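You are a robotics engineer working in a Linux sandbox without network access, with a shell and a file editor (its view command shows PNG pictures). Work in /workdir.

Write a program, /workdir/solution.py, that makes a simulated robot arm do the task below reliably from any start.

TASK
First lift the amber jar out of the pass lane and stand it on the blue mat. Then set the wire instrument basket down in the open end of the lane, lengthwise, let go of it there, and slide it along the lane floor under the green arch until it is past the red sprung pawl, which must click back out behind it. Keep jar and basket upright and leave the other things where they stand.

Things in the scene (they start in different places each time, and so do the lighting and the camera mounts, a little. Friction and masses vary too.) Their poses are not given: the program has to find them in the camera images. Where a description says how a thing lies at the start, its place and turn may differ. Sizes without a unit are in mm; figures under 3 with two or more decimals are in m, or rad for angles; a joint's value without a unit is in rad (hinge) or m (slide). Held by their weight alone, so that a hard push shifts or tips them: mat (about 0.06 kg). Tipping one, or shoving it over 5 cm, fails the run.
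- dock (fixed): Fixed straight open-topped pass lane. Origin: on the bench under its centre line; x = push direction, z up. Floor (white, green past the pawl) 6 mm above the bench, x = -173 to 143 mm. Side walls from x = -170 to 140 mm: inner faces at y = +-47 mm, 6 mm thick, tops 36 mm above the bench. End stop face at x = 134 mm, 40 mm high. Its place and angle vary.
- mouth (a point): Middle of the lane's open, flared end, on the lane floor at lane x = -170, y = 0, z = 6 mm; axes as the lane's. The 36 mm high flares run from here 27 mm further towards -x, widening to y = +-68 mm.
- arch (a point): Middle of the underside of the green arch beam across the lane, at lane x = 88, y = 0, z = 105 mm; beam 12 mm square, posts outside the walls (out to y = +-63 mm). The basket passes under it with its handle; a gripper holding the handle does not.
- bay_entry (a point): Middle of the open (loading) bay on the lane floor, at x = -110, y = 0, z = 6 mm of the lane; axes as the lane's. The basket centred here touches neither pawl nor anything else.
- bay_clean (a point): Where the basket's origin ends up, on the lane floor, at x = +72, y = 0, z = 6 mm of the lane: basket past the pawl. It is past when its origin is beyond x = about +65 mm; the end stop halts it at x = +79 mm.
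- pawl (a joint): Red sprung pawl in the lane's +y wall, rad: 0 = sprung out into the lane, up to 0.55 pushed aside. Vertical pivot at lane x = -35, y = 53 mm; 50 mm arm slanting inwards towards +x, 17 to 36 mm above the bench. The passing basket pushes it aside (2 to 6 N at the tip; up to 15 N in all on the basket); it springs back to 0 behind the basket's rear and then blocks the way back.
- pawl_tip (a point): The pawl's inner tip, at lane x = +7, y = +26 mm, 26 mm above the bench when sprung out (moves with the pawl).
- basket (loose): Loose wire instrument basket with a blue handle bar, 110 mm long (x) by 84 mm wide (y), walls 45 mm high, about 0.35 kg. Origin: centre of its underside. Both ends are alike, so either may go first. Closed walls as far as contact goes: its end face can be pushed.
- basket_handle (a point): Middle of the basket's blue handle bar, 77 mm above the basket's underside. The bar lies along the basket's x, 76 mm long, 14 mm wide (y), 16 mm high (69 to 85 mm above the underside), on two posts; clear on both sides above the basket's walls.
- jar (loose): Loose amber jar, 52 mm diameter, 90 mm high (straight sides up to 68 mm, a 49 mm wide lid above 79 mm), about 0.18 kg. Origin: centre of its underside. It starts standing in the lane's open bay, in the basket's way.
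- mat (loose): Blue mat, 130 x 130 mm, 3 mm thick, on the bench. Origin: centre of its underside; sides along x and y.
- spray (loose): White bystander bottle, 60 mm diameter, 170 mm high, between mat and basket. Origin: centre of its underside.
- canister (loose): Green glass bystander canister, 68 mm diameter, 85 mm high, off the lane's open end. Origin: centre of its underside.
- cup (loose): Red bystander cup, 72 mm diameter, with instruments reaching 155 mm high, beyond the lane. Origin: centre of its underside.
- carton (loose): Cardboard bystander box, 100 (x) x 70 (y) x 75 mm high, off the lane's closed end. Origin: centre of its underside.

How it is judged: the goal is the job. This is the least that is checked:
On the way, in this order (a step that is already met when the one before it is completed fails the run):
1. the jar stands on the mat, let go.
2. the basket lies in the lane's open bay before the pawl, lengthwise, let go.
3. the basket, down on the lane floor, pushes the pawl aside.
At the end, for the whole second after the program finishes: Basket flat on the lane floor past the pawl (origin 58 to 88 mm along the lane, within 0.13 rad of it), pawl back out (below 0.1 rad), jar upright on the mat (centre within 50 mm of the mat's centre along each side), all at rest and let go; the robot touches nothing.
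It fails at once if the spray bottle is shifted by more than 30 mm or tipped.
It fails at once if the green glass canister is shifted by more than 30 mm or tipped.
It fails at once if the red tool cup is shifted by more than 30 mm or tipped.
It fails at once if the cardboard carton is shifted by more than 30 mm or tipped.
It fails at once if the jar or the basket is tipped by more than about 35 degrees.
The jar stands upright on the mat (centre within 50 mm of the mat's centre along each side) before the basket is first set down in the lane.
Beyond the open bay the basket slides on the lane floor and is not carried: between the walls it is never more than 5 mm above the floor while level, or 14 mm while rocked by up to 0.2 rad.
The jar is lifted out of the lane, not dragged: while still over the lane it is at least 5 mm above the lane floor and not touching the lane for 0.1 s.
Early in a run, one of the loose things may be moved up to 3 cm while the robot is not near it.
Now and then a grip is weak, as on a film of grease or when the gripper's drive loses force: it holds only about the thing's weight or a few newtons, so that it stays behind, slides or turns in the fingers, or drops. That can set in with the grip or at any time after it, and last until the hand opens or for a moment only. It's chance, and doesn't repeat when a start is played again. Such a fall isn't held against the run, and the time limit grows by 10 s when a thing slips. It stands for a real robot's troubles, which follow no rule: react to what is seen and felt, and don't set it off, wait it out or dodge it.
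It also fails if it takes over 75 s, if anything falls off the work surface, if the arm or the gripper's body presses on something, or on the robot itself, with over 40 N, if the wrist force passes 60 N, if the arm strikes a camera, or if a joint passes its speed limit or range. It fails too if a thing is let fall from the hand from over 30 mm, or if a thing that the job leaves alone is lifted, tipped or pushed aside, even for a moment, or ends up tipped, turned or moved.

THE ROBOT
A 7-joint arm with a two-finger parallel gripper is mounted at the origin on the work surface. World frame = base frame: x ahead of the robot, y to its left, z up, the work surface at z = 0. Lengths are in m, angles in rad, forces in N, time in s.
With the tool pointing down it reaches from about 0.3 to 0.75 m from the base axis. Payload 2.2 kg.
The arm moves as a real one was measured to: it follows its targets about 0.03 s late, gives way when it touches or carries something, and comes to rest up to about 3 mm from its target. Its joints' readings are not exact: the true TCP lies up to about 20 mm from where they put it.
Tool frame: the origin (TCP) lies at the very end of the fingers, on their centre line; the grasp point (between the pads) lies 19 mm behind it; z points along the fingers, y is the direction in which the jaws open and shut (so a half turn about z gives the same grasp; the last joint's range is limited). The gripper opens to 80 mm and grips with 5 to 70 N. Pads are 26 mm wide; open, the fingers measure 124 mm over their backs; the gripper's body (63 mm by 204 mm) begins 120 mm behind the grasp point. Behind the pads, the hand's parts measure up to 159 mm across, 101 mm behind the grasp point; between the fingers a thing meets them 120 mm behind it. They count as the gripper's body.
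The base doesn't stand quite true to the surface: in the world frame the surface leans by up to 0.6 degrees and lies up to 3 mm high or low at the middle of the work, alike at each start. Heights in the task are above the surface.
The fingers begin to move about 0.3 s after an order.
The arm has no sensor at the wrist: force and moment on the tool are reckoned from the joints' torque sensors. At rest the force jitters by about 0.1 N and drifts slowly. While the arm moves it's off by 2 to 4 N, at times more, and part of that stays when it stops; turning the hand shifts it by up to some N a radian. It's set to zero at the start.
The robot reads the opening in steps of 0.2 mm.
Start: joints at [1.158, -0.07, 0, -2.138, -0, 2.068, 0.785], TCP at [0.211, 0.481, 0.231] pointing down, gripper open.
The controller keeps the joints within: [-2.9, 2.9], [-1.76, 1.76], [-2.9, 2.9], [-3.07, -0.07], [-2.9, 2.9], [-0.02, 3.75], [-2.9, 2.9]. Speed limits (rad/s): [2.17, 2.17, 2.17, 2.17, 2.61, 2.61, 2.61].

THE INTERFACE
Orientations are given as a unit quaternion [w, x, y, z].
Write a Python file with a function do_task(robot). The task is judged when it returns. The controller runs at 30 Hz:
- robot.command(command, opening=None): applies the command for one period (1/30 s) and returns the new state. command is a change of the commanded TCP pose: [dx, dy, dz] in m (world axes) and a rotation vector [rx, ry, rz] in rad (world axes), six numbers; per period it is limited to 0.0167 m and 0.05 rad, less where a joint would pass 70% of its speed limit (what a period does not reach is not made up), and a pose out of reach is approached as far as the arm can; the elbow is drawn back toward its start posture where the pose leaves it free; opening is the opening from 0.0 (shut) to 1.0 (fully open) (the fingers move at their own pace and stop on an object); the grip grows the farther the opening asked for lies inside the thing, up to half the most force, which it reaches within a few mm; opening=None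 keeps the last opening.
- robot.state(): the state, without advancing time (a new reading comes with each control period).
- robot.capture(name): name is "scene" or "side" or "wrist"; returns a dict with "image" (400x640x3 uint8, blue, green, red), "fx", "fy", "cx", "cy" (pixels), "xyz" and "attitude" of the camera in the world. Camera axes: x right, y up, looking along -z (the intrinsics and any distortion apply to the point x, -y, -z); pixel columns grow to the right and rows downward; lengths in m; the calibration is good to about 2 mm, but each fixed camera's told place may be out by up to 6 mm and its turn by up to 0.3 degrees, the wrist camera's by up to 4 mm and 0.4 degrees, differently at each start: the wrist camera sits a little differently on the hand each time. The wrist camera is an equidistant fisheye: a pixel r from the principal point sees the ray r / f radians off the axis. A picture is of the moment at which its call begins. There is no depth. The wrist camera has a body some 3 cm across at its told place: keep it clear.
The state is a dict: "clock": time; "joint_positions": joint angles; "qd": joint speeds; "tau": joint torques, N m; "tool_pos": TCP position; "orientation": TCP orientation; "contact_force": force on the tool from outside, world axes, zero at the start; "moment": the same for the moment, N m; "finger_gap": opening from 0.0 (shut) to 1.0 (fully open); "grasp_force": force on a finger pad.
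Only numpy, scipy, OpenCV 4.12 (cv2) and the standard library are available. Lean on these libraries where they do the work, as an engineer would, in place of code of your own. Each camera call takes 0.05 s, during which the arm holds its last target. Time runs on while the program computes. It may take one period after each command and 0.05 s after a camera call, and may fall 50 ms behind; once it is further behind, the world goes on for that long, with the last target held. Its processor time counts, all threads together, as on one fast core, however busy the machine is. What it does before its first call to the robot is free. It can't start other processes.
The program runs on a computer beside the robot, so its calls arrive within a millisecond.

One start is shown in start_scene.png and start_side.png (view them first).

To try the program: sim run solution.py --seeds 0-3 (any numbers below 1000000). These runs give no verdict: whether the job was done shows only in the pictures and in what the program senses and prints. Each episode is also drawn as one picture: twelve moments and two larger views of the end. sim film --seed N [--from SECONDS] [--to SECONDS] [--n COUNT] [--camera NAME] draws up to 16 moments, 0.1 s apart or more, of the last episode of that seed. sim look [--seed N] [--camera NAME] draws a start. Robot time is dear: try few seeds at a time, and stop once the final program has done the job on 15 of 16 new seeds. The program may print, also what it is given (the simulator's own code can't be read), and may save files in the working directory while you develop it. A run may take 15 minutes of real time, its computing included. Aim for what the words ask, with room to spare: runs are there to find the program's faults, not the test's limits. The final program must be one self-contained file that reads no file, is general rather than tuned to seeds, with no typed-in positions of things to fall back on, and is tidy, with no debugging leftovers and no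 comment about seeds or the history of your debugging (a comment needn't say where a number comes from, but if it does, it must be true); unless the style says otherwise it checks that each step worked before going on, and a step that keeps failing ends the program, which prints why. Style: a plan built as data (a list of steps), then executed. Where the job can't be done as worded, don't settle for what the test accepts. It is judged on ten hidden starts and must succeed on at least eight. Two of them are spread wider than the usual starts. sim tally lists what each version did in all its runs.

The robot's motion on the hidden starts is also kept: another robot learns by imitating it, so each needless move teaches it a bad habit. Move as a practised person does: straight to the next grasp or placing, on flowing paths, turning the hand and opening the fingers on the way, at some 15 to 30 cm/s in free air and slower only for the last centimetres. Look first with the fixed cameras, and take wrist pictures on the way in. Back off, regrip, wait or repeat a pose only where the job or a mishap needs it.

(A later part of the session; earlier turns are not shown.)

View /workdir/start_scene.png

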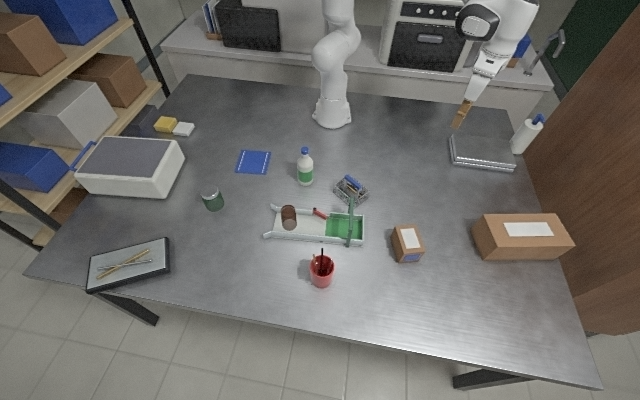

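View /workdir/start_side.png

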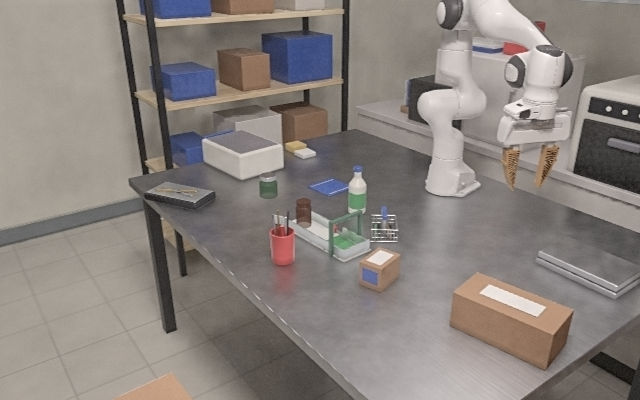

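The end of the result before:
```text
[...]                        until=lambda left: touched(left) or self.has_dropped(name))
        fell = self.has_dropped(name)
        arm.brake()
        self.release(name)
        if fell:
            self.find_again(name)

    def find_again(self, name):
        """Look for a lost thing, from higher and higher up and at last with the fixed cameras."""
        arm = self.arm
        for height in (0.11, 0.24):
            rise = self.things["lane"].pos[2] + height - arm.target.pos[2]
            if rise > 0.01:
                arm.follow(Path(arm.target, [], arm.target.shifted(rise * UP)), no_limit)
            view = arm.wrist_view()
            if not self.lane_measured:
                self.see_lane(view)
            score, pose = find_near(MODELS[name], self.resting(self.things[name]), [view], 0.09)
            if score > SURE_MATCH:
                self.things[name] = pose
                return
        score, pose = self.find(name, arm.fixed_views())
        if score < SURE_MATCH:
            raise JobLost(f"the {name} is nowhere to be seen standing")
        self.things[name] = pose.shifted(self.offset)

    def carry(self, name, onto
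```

```bash
cd /workdir; export OPENBLAS_NUM_THREADS=1; PYTHONPATH=dev python3 - <<'E'
from ed import Ed
e=Ed()
e.between("    def see(self, name","    def see_in_hand",'''    def see(self, name, view, reach, needed=MIN_MATCH):
        """Look for a standing thing near where it is thought to be; returns whether it is there."""
        score, pose = find_near(MODELS[name], self.resting(self.things[name]), [view], reach)
        if score > needed:
            self.things[name] = pose
        return score > needed

''')
e.rep('''            score, pose = find_near(MODELS[name], self.resting(self.things[name]), [view], 0.09)
            if score > SURE_MATCH:
                self.things[name] = pose
                return
''','''            if self.see(name, view, 0.09, SURE_MATCH):
                return
''')
e.rep('''            self.things["lane"], self.lane_measured = lane, True
''','''            self.things["lane"], self.lane_measured = lane, True
            for tall_neighbour in ("spray", "cup"):
                self.see(tall_neighbour, view, 0.03, needed=0.38)
''')
e.rep("            self.step()\n        return condition()\n","            self.step()\n")
e.rep("Move along a path; returns whether until(distance left) ended the move.","Move along a path, to its end or until(distance left).")
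e.rep("            if until(left):\n                return True\n","            if until(left):\n                return\n")
e.rep("goal.rot)]\n        return False\n","goal.rot)]\n")
e.rep("PUSH_TO = 75 * MM","PUSH_TO = 73 * MM")
e.rep("MODELS = {\n","MODELS = {   # in the order in which they are sought: the unmistakable ones first\n")
e.rep('''LANE = Model(np.vstack([box((10, 133), (-46, 46), (5.9, 6), GREEN),
                        box((82, 94), (-63, 63), (105, 117), GREEN),
                        box((82, 94), (-63, 63), (105, 117), GREY, 4),
                        box((-170, 140), (-53, -47), (35.9, 36), GREY),
''','''LANE = Model(np.vstack([box((10, 133), (-46, 46), (5.9, 6), GREEN),             # floor past the pawl
                        box((82, 94), (-63, 63), (105, 117), GREEN),            # arch beam
                        box((82, 94), (-63, 63), (105, 117), GREY, 4),
                        box((-170, 140), (-53, -47), (35.9, 36), GREY),         # wall tops
''')
e.rep("(-42, 42), (5.9, 6), GREY, 4),","(-42, 42), (5.9, 6), GREY, 4),      # ends of the white floor")
e.save()
E
cat > dev/t14.py <<'E'
from lib import *
for s in (2,3,8,9,10,11,103,113,122,126,'fE'):
    V=wrist(s); r=Fake(); r.c=V[1].c; j=Job(r); j.things=dict(V[1].things); j.sightings={n:(1,p) for n,p in j.things.items()}
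    t=time.process_time(); j.see_lane(V[1]); j.see('jar',V[1],.05); t=time.process_time()-t; o=[]
    for n in ('spray','cup'):
        sc,p=find_near(MODELS[n],j.resting(j.things[n]),[V[2]],.04); o.append('%s %.2f %.2f %s'%(n,match(MODELS[n],j.things[n],[V[1]])[0],sc,((p.pos-j.things[n].pos)[:2]*1000).round()))
    print(s,*o,round(t,3))
E
python3 dev/t14.py; sim run solution.py --seeds 200-205 | tee data/v1.txt | grep -v printed
```

```text
2 spray 0.39 0.53 [ 0. -5.] cup 0.73 0.70 [-0.  0.] 0.046
3 spray 0.61 0.38 [ 1. -1.] cup 0.60 0.18 [-24. -36.] 0.046
8 spray 0.26 0.47 [ 2. -5.] cup 0.76 0.74 [-1.  0.] 0.046
9 spray 0.46 0.47 [-0. -2.] cup 0.73 0.71 [-1.  1.] 0.045
10 spray 0.58 0.60 [-1. -0.] cup 0.65 0.63 [0. 0.] 0.046
11 spray 0.48 0.54 [2. 2.] cup 0.54 0.10 [-40. -28.] 0.045
103 spray 0.05 0.28 [17.  2.] cup 0.75 0.74 [-1.  0.] 0.049
113 spray 0.32 0.34 [-7.  4.] cup 0.67 0.57 [-1. -0.] 0.045
122 spray 0.57 0.54 [-1.  1.] cup 0.00 0.00 [-40. -40.] 0.045
126 spray 0.57 0.55 [-2.  1.] cup 0.71 0.68 [-2.  1.] 0.047
fE spray 0.60 0.60 [-1. -0.] cup 0.74 0.73 [-4.  0.] 0.048
seed 200: ran (20.52 s, 0.37 s of it while the program computed)
  peaks (forces smoothed over 0.04 s; joint_speed as a share of its limit): {'wrist_N': 7.23, 'joint_speed': 0.51}
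    Done: the jar stands on the mat and the basket is latched behind the pawl.
seed 201: ran (19.54 s, 0.36 s of it while the program computed)
  peaks (forces smoothed over 0.04 s; joint_speed as a share of its limit): {'wrist_N': 5.58, 'joint_speed': 0.53}
    Done: the jar stands on the mat and the basket is latched behind the pawl.
seed 202: ran (21.27 s, 0.36 s of it while the program computed)
  peaks (forces smoothed over 0.04 s; joint_speed as a share of its limit): {'wrist_N': 5.89, 'joint_speed': 0.42}
    Done: the jar stands on the mat and the basket is latched behind the pawl.
seed 203: ran (21.19 s, 0.34 s of it while the program computed)
  peaks (forces smoothed over 0.04 s; joint_speed as a share of its limit): {'wrist_N': 5.9, 'joint_speed': 0.39}
    Done: the jar stands on the mat and the basket is latched behind the pawl.
seed 204: ran (19.94 s, 0.39 s of it while the program computed)
  peaks (forces smoothed over 0.04 s; joint_speed as a share of its limit): {'wrist_N': 5.86, 'joint_speed': 0.36}
    Done: the jar stands on the mat and the basket is latched behind the pawl.
seed 205: ran (18.74 s, 0.36 s of it while the program computed)
  peaks (forces smoothed over 0.04 s; joint_speed as a share of its limit): {'wrist_N': 7.21, 'joint_speed': 0.35}
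    Done: the jar stands on the mat and the basket is latched behind the pawl.
seed 200 drawn, picture: /workdir/pics/film_76_200.png
seed 201 drawn, picture: /workdir/pics/film_76_201.png
seed 202 drawn, picture: /workdir/pics/film_76_202.png
seed 203 drawn, picture: /workdir/pics/film_76_203.png
seed 204 drawn, picture: /workdir/pics/film_76_204.png
seed 205 drawn, picture: /workdir/pics/film_76_205.png
6 run
```

```bash
cd /workdir; sim run solution.py --seeds 206-210 | grep -v -e printed -e drawn; sim run solution.py --seeds 211-215 | grep -v -e printed -e drawn; sim tally | tail -12; cat > dev/ends.py <<'E'
import cv2,glob,sys,numpy as np
a=int(sys.argv[1])
for h in (0,1):
    I=[]
    for s in range(a+8*h,a+8*h+8):
        im=cv2.imread(sorted(glob.glob(f'pics/film_*_{s}.png'))[-1]); im=np.hstack([im[730:1010,130:470],im[740:1020,730:1070]]); im=cv2.resize(im,None,fx=1.4,fy=1.4,interpolation=cv2.INTER_CUBIC); cv2.putText(im,str(s),(5,22),0,.8,(0,255,255),2); I.append(im)
    cv2.imwrite(f'pics/ends{h}.png',np.vstack([np.hstack(I[i:i+2]) for i in range(0,8,2)]))
E
python3 dev/ends.py 200
```

View /workdir/pics/ends0.png

View /workdir/pics/ends1.png

```text
seed 206: ran (20.19 s, 0.31 s of it while the program computed)
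  peaks (forces smoothed over 0.04 s; joint_speed as a share of its limit): {'wrist_N': 7.6, 'joint_speed': 0.48}
    Done: the jar stands on the mat and the basket is latched behind the pawl.
seed 207: ran (21.66 s, 0.34 s of it while the program computed)
  peaks (forces smoothed over 0.04 s; joint_speed as a share of its limit): {'wrist_N': 6.82, 'joint_speed': 0.45}
    Done: the jar stands on the mat and the basket is latched behind the pawl.
seed 208: ran (18.97 s, 0.33 s of it while the program computed)
  peaks (forces smoothed over 0.04 s; joint_speed as a share of its limit): {'wrist_N': 8.0, 'joint_speed': 0.32}
    Done: the jar stands on the mat and the basket is latched behind the pawl.
seed 209: ran (19.66 s, 0.34 s of it while the program computed)
  peaks (forces smoothed over 0.04 s; joint_speed as a share of its limit): {'wrist_N': 12.57, 'joint_speed': 0.34}
    Done: the jar stands on the mat and the basket is latched behind the pawl.
seed 210: ran (20.73 s, 0.38 s of it while the program computed)
  peaks (forces smoothed over 0.04 s; joint_speed as a share of its limit): {'wrist_N': 7.78, 'joint_speed': 0.34}
    Done: the jar stands on the mat and the basket is latched behind the pawl.
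5 run
seed 211: ran (22.19 s, 0.34 s of it while the program computed)
  peaks (forces smoothed over 0.04 s; joint_speed as a share of its limit): {'wrist_N': 6.88, 'joint_speed': 0.35}
    Done: the jar stands on the mat and the basket is latched behind the pawl.
seed 212: ran (21.26 s, 0.34 s of it while the program computed)
  peaks (forces smoothed over 0.04 s; joint_speed as a share of its limit): {'wrist_N': 6.63, 'joint_speed': 0.36}
    Done: the jar stands on the mat and the basket is latched behind the pawl.
seed 213: ran (18.67 s, 0.39 s of it while the program computed)
  peaks (forces smoothed over 0.04 s; joint_speed as a share of its limit): {'wrist_N': 9.35, 'joint_speed': 0.51}
    Done: the jar stands on the mat and the basket is latched behind the pawl.
seed 214: ran (19.98 s, 0.37 s of it while the program computed)
  peaks (forces smoothed over 0.04 s; joint_speed as a share of its limit): {'wrist_N': 6.6, 'joint_speed': 0.36}
    Done: the jar stands on the mat and the basket is latched behind the pawl.
seed 215: ran (19.48 s, 0.37 s of it while the program computed)
  peaks (forces smoothed over 0.04 s; joint_speed as a share of its limit): {'wrist_N': 7.04, 'joint_speed': 0.5}
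    Done: the jar stands on the mat and the basket is latched behind the pawl.
5 run
version 6, dev/logged.py: 4 runs, on seeds 4-7; peak wrist force 16 N, highest fall 0 mm, largest shift of a thing to be left alone 0 mm
version 7, dev/logged.py: 6 runs, on seeds 2-3,8-11; peak wrist force 8 N, highest fall 0 mm, largest shift of a thing to be left alone 0 mm
version 8, dev/cap.py: 36 runs, on seeds 100-135; peak wrist force 0 N, highest fall 0 mm, largest shift of a thing to be left alone 0 mm
version 9, dev/logged.py: 6 runs, on seeds 9-10,103,113,122,126; peak wrist force 8 N, highest fall 0 mm, largest shift of a thing to be left alone 0 mm
version 10, dev/fault.py: 1 runs, on seeds 9; peak wrist force 21 N, highest fall 59 mm, largest shift of a thing to be left alone 0 mm
version 11, dev/fault.py: 1 runs, on seeds 113; peak wrist force 7 N, highest fall 43 mm, largest shift of a thing to be left alone 0 mm
version 12, dev/fault.py: 1 runs, on seeds 10; peak wrist force 7 N, highest fall 0 mm, largest shift of a thing to be left alone 0 mm
version 13, dev/fault.py: 1 runs, on seeds 2; peak wrist force 9 N, highest fall 0 mm, largest shift of a thing to be left alone 0 mm
version 14, dev/fault.py: 1 runs, on seeds 2; peak wrist force 8 N, highest fall 0 mm, largest shift of a thing to be left alone 0 mm
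version 15, dev/fault.py: 1 runs, on seeds 121; peak wrist force 6 N, highest fall 0 mm, largest shift of a thing to be left alone 0 mm
version 16, dev/fault.py: 1 runs, on seeds 8; peak wrist force 7 N, highest fall 12 mm, largest shift of a thing to be left alone 0 mm
version 17, solution.py as it stands: 16 runs, on seeds 200-215; peak wrist force 13 N, highest fall 0 mm, largest shift of a thing to be left alone 0 mm
```

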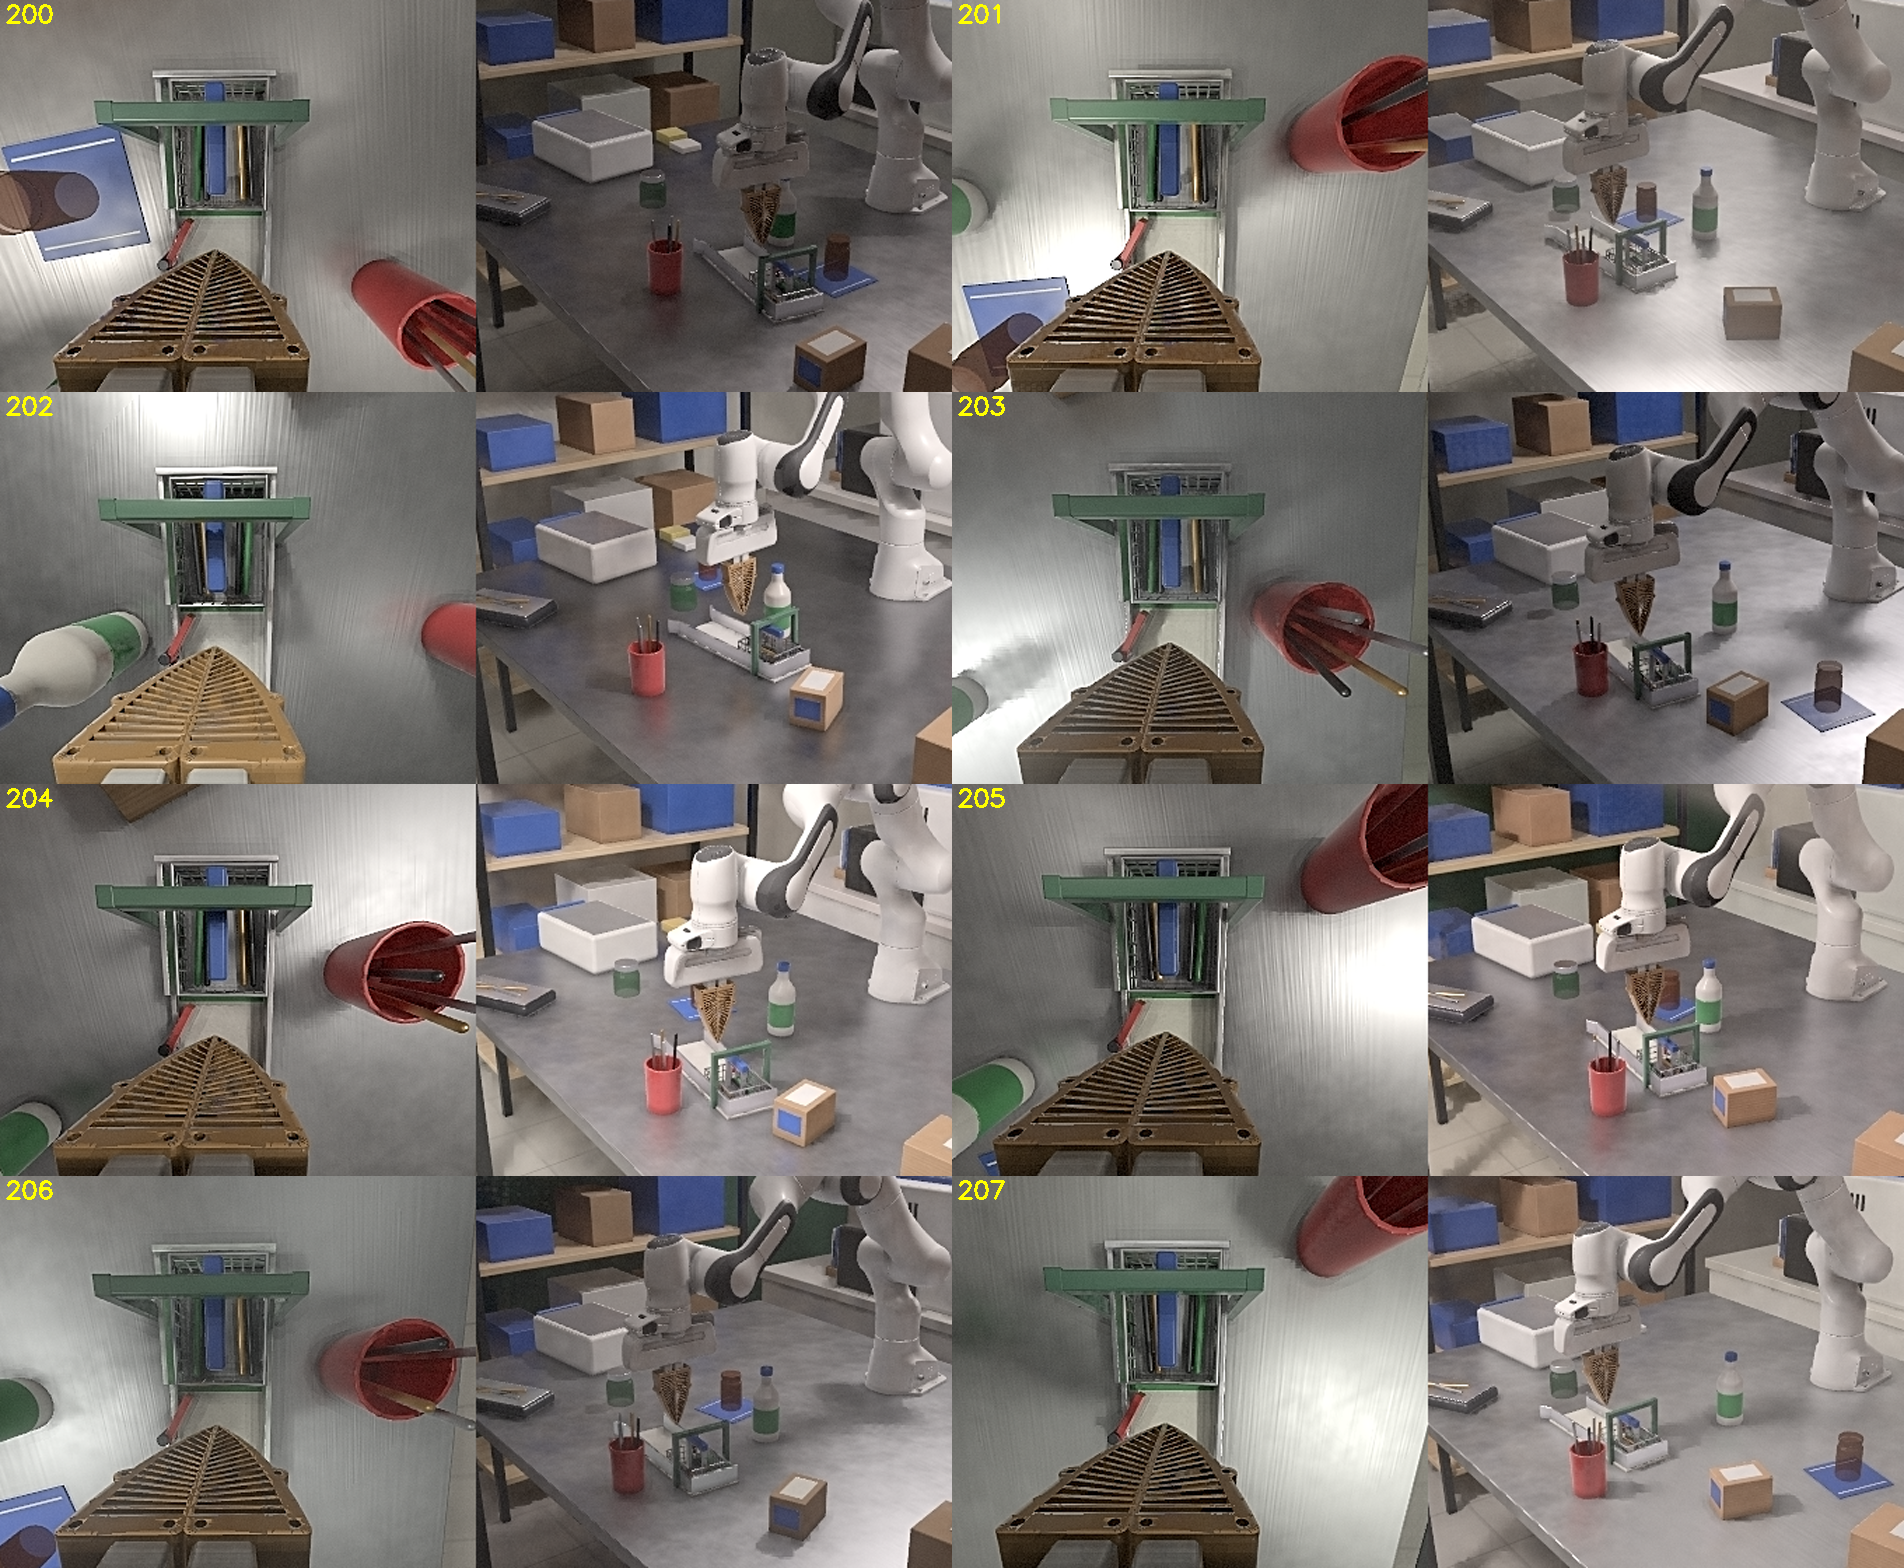

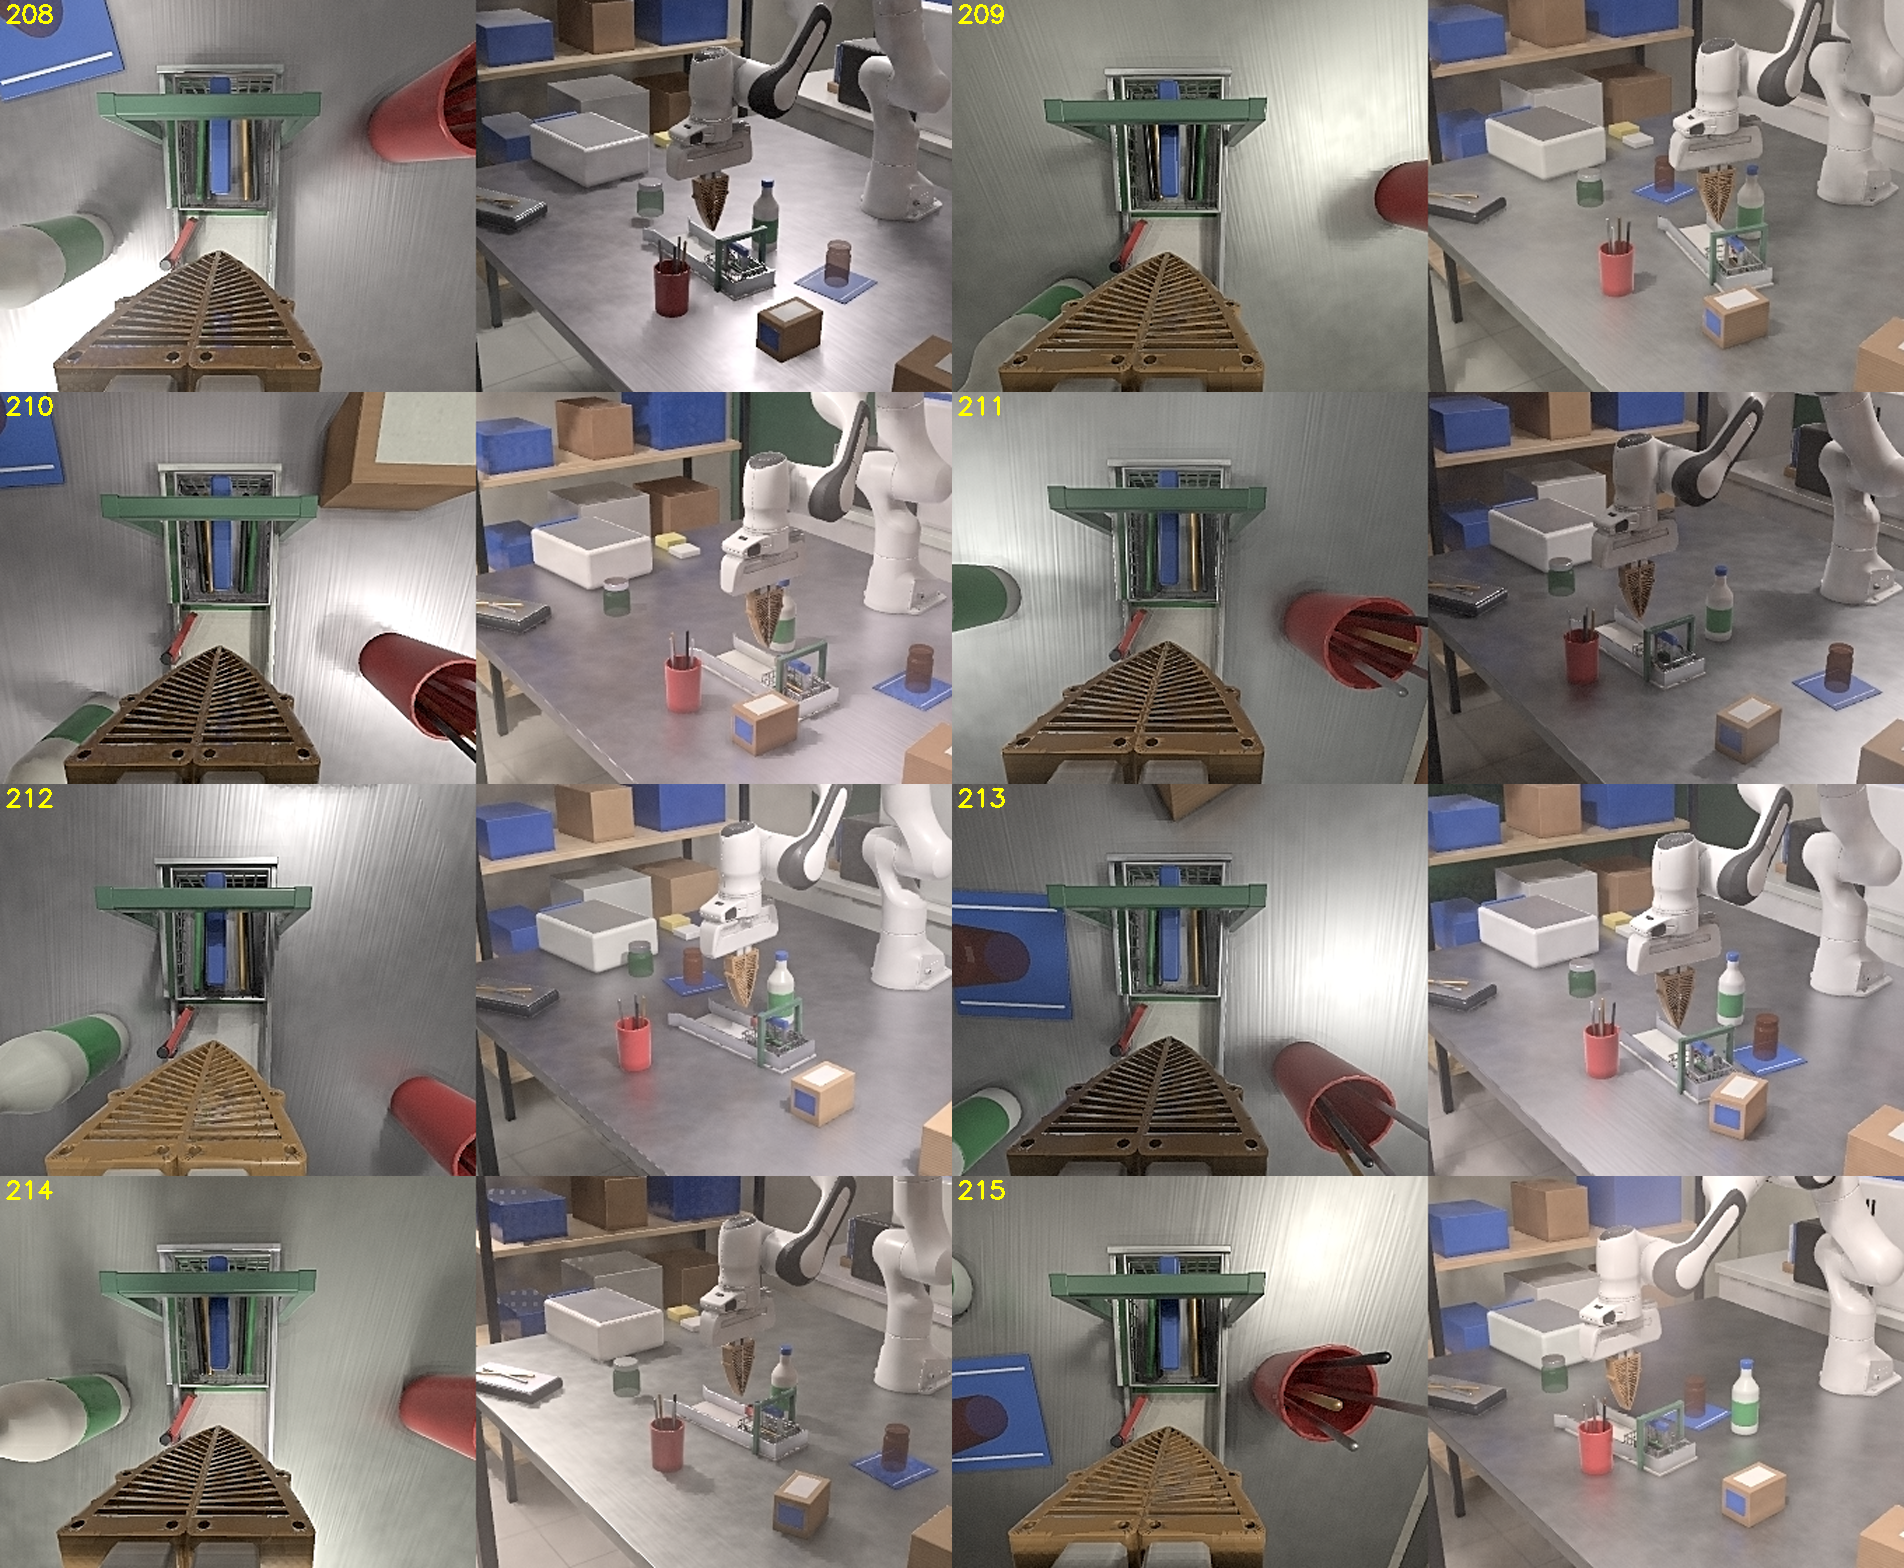

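```bash
cd /workdir; sed -n '/    def carry/,$p' solution.py; grep -n -i -E 'seed|open\(|pickle|dbg|debug' solution.py; wc -l solution.py; sim tally | tail -1
```

```text
    def carry(self, name, onto, spot):
        """Lift the held thing, stand it at a spot given in the frame of another thing, and let go."""
        arm, hold = self.arm, HOLDS[name]
        moving = np.vstack([hand_discs(hold.width), placed(DISCS[name] * [1, 1, 0, 1], self.in_hand)])
        standing = self.standing(name, "mat")
        grips, first_gap = [arm.grip], arm.gap
        above_spot = self.things[onto].world(spot) + hold.height * UP
        rot = (self.along_lane(above_spot) if MODELS[name].symmetry
               else self.roomiest(Pose(above_spot, arm.target.rot), name)).rot

        def goal():
            return Pose(self.things[onto].world(spot) - rot @ self.in_hand.pos - OVERSHOOT * UP, rot)

        def look_after_lift():
            if self.see_in_hand(name, arm.wrist_view()) > 0:
                self.put_down(name)
                raise StepFailed(f"the {name} slid in the fingers")

        def look_before_lowering():
            view = arm.wrist_view()
            self.see_in_hand(name, view)
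            if onto == "lane":
                self.see_lane(view)
            else:
                view.hide((arm.pose @ self.in_hand).world(MODELS[name].edges[:, :3]))
                self.see(onto, view, 0.04)
            return goal()

        def down_or_gone(left):
            if touched(left) or self.has_dropped(name):
                return True
            grips.append(arm.grip)
            slipping = max(grips[-4:]) < MIN_GRIP or arm.gap < first_gap - 2.5 * MM   # the tips are softer
            if slipping and left > path.tail + 0.05:
                below = arm.target.shifted(arm.braking_way() - self.hanging_height() * UP)
                just_lifted = path.length - left < path.lead
                if just_lifted or not crowding(below.pos[None], below.rot[None], moving, standing, CLOSE_ROOM).any():
                    self.put_down(name)
                    raise StepFailed(f"the grip on the {name} gave way")
            return False

        path = transit(arm.target, goal(), OVER_WALLS, OVER_WALLS + OVERSHOOT, moving, standing)
        touched = self.touch_sensor(name, path.tail)
        arm.follow(path, easing_in(OVERSHOOT + 2 * MM), until=down_or_gone,
                   looks=[(path.length - 0.025, look_after_lift), (path.tail + 0.025, look_before_lowering)])
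        if self.has_dropped(name):
            print(f"The {name} slipped out of the fingers.")
            self.put_down(name)
            return
        if self.hanging_height() > MAX_HANG:
            self.see_in_hand(name, arm.wrist_view())
        if (height := self.hanging_height()) > MAX_HANG:
            if onto == "lane":
                self.measure_lane_again()
            raise StepFailed(f"the {name} met something {height / MM:.0f} mm up")
        self.release(name)

    def measure_lane_again(self):
        """Lift what is held until the camera takes in the whole lane, and measure that afresh."""
        arm, lane = self.arm, self.things["lane"]
        arm.follow(Path(arm.target, [], Pose(lane.world(mm(-70, 0, 240)), arm.target.rot)), no_limit)
        score, lane = measure_lane(lane, arm.wrist_view())
        if score > MIN_MATCH:
            self.things["lane"] = lane

    def check_placing(self, name, onto, spot):
        if not self.see(name, self.arm.wrist_view(), 0.015):
            self.find_again(name)
        error = np.abs(self.things[onto].local(self.things[name].pos) - spot)[:2]
        askew = abs(wrap(self.things[name].yaw - self.things[onto].yaw, np.pi))
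        if (error > (mm(20, 8) if onto == "lane" else mm(30, 30))).any() or (onto == "lane" and askew > 0.12):
            raise StepFailed(f"the {name} stands askew or {np.linalg.norm(error) / MM:.0f} mm from its place")

    # -- pushing

    def pushing_pose(self, start_x, end_x):
        """The tool pose at the end of the push: low and upright, unless a tall neighbour needs room."""
        lane = self.things["lane"]
        upright = self.along_lane(lane.pos)
        moving, standing = hand_discs(0.0), self.standing("lane", "basket", "mat")
        options = []
        for height, roll in product(mm(24, 32), ticks(0.3, 0.075)):
            points = lane.world(np.linspace([start_x, 0, height], [end_x, 0, height], 12))
            rot = turn(lane.rot @ [roll, -PUSH_PITCH, 0]) @ upright.rot
            crowded = crowding(points, np.tile(rot, (len(points), 1, 1)), moving, standing, CLOSE_ROOM).max()
            options.append((abs(roll) + 20 * height + 10000 * crowded, Pose(points[-1], rot)))
        return min(options, key=lambda option: option[0])[1]

    def push(self):
        """Slip back off the handle, dip behind the basket, push it home with shut fingers, and lift away."""
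        arm, lane = self.arm, self.things["lane"]
        z = lane.local(arm.target.pos)[2]
        touch_x = lane.local(self.things["basket"].pos)[0] - PUSH_REACH
        back_x, end_x = touch_x - 18 * MM, PUSH_TO - PUSH_REACH + OVERSHOOT
        goal = self.pushing_pose(back_x, end_x)
        low = lane.local(goal.pos)[2]
        corners = lane.world(np.array([(back_x + 8 * MM, 0, max(z, OVER_RIM)), (back_x, 0, OVER_RIM - 20 * MM),
                                       (back_x, 0, low), (touch_x - 4 * MM, 0, low)]))
        path = Path(arm.target, curve([arm.target.pos, *corners], 80), goal, tail=end_x - touch_x)

        def speed_limit(left):
            near_touch = 2 * CREEP + 4.0 * np.abs(left - path.tail)
            sliding = np.where(left < path.tail, 0.13, CRUISE)
            return np.min([near_touch, sliding, easing_in(OVERSHOOT)(left)], axis=0)

        def home_or_stuck(left):
            home = lane.local(arm.pose.pos)[0] + PUSH_REACH > PUSH_TO
            return (left < path.tail and home) or np.linalg.norm(arm.force) > 0.9 * MAX_FORCE

        arm.follow(path, speed_limit, gaps=[(path.length - 0.025, 0.0)], until=home_or_stuck)
        x = lane.local(arm.pose.pos)[0]
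        self.things["basket"] = lane @ Pose.level([max(x, touch_x) + PUSH_REACH, 0, LANE_FLOOR])
        away = self.along_lane(lane.world(np.array([x - 25 * MM, 0, OVER_RIM + 15 * MM])))
        arm.follow(Path(arm.target, [], away, lead=0.01), no_limit)

    def check_latched(self):
        view, lane = self.arm.wrist_view(), self.things["lane"]
        if not self.see("basket", view, 0.02):
            raise StepFailed("the basket is not to be seen ahead of the fingers")
        reached = lane.local(self.things["basket"].pos)[0]
        if reached < 66 * MM:
            raise StepFailed(f"the basket stopped at {reached / MM:.0f} mm along the lane")
        angle = max(np.arange(0, 0.56, 0.04),
                    key=lambda angle: match(PAWL, lane.turned(angle * UP, lane.world(PAWL_PIVOT)), [view])[0])
        if angle > 0.1:
            raise StepFailed(f"the pawl is still {angle:.2f} rad aside")


# ----------------------------------------------------------------------- plan

@dataclass(frozen=True)
class Step:
    title: str
    action: Callable
    check: Callable
    args: tuple = ()
    back: int = 0   # how many steps earlier the plan is taken up again if this one fails empty-handed


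PLAN = [
    Step("find the things", Job.survey, Job.check_survey),
    Step("grasp the jar", Job.grasp, Job.check_grip, ("jar",)),
    Step("stand the jar on the mat", Job.carry, Job.check_placing, ("jar", "mat", mm(0, 0, 3)), back=1),
    Step("grasp the basket", Job.grasp, Job.check_grip, ("basket",)),
    Step("set the basket in the open bay", Job.carry, Job.check_placing, ("basket", "lane", BAY), back=1),
    Step("push the basket past the pawl", Job.push, Job.check_latched),
]
MAX_FAILURES = 4   # of any one step


def do_task(robot):
    job, failures, index = Job(robot), Counter(), 0
    while index < len(PLAN):
        step = PLAN[index]
        try:
            step.action(job, *step.args)
            step.check(job, *step.args)
            index += 1
        except StepFailed as reason:
            failures[index] += 1
            print(f"Could not {step.title}: {reason}.")
            if failures[index] == MAX_FAILURES:
                print(f"Stopping: this step has failed {MAX_FAILURES} times.")
                return
            if job.in_hand is None:
                index -= step.back
        except JobLost as reason:
            print(f"Stopping: {reason}.")
            return
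    print("Done: the jar stands on the mat and the basket is latched behind the pawl.")
1086 solution.py
version 17, solution.py as it stands: 16 runs, on seeds 200-215; peak wrist force 13 N, highest fall 0 mm, largest shift of a thing to be left alone 0 mm
```

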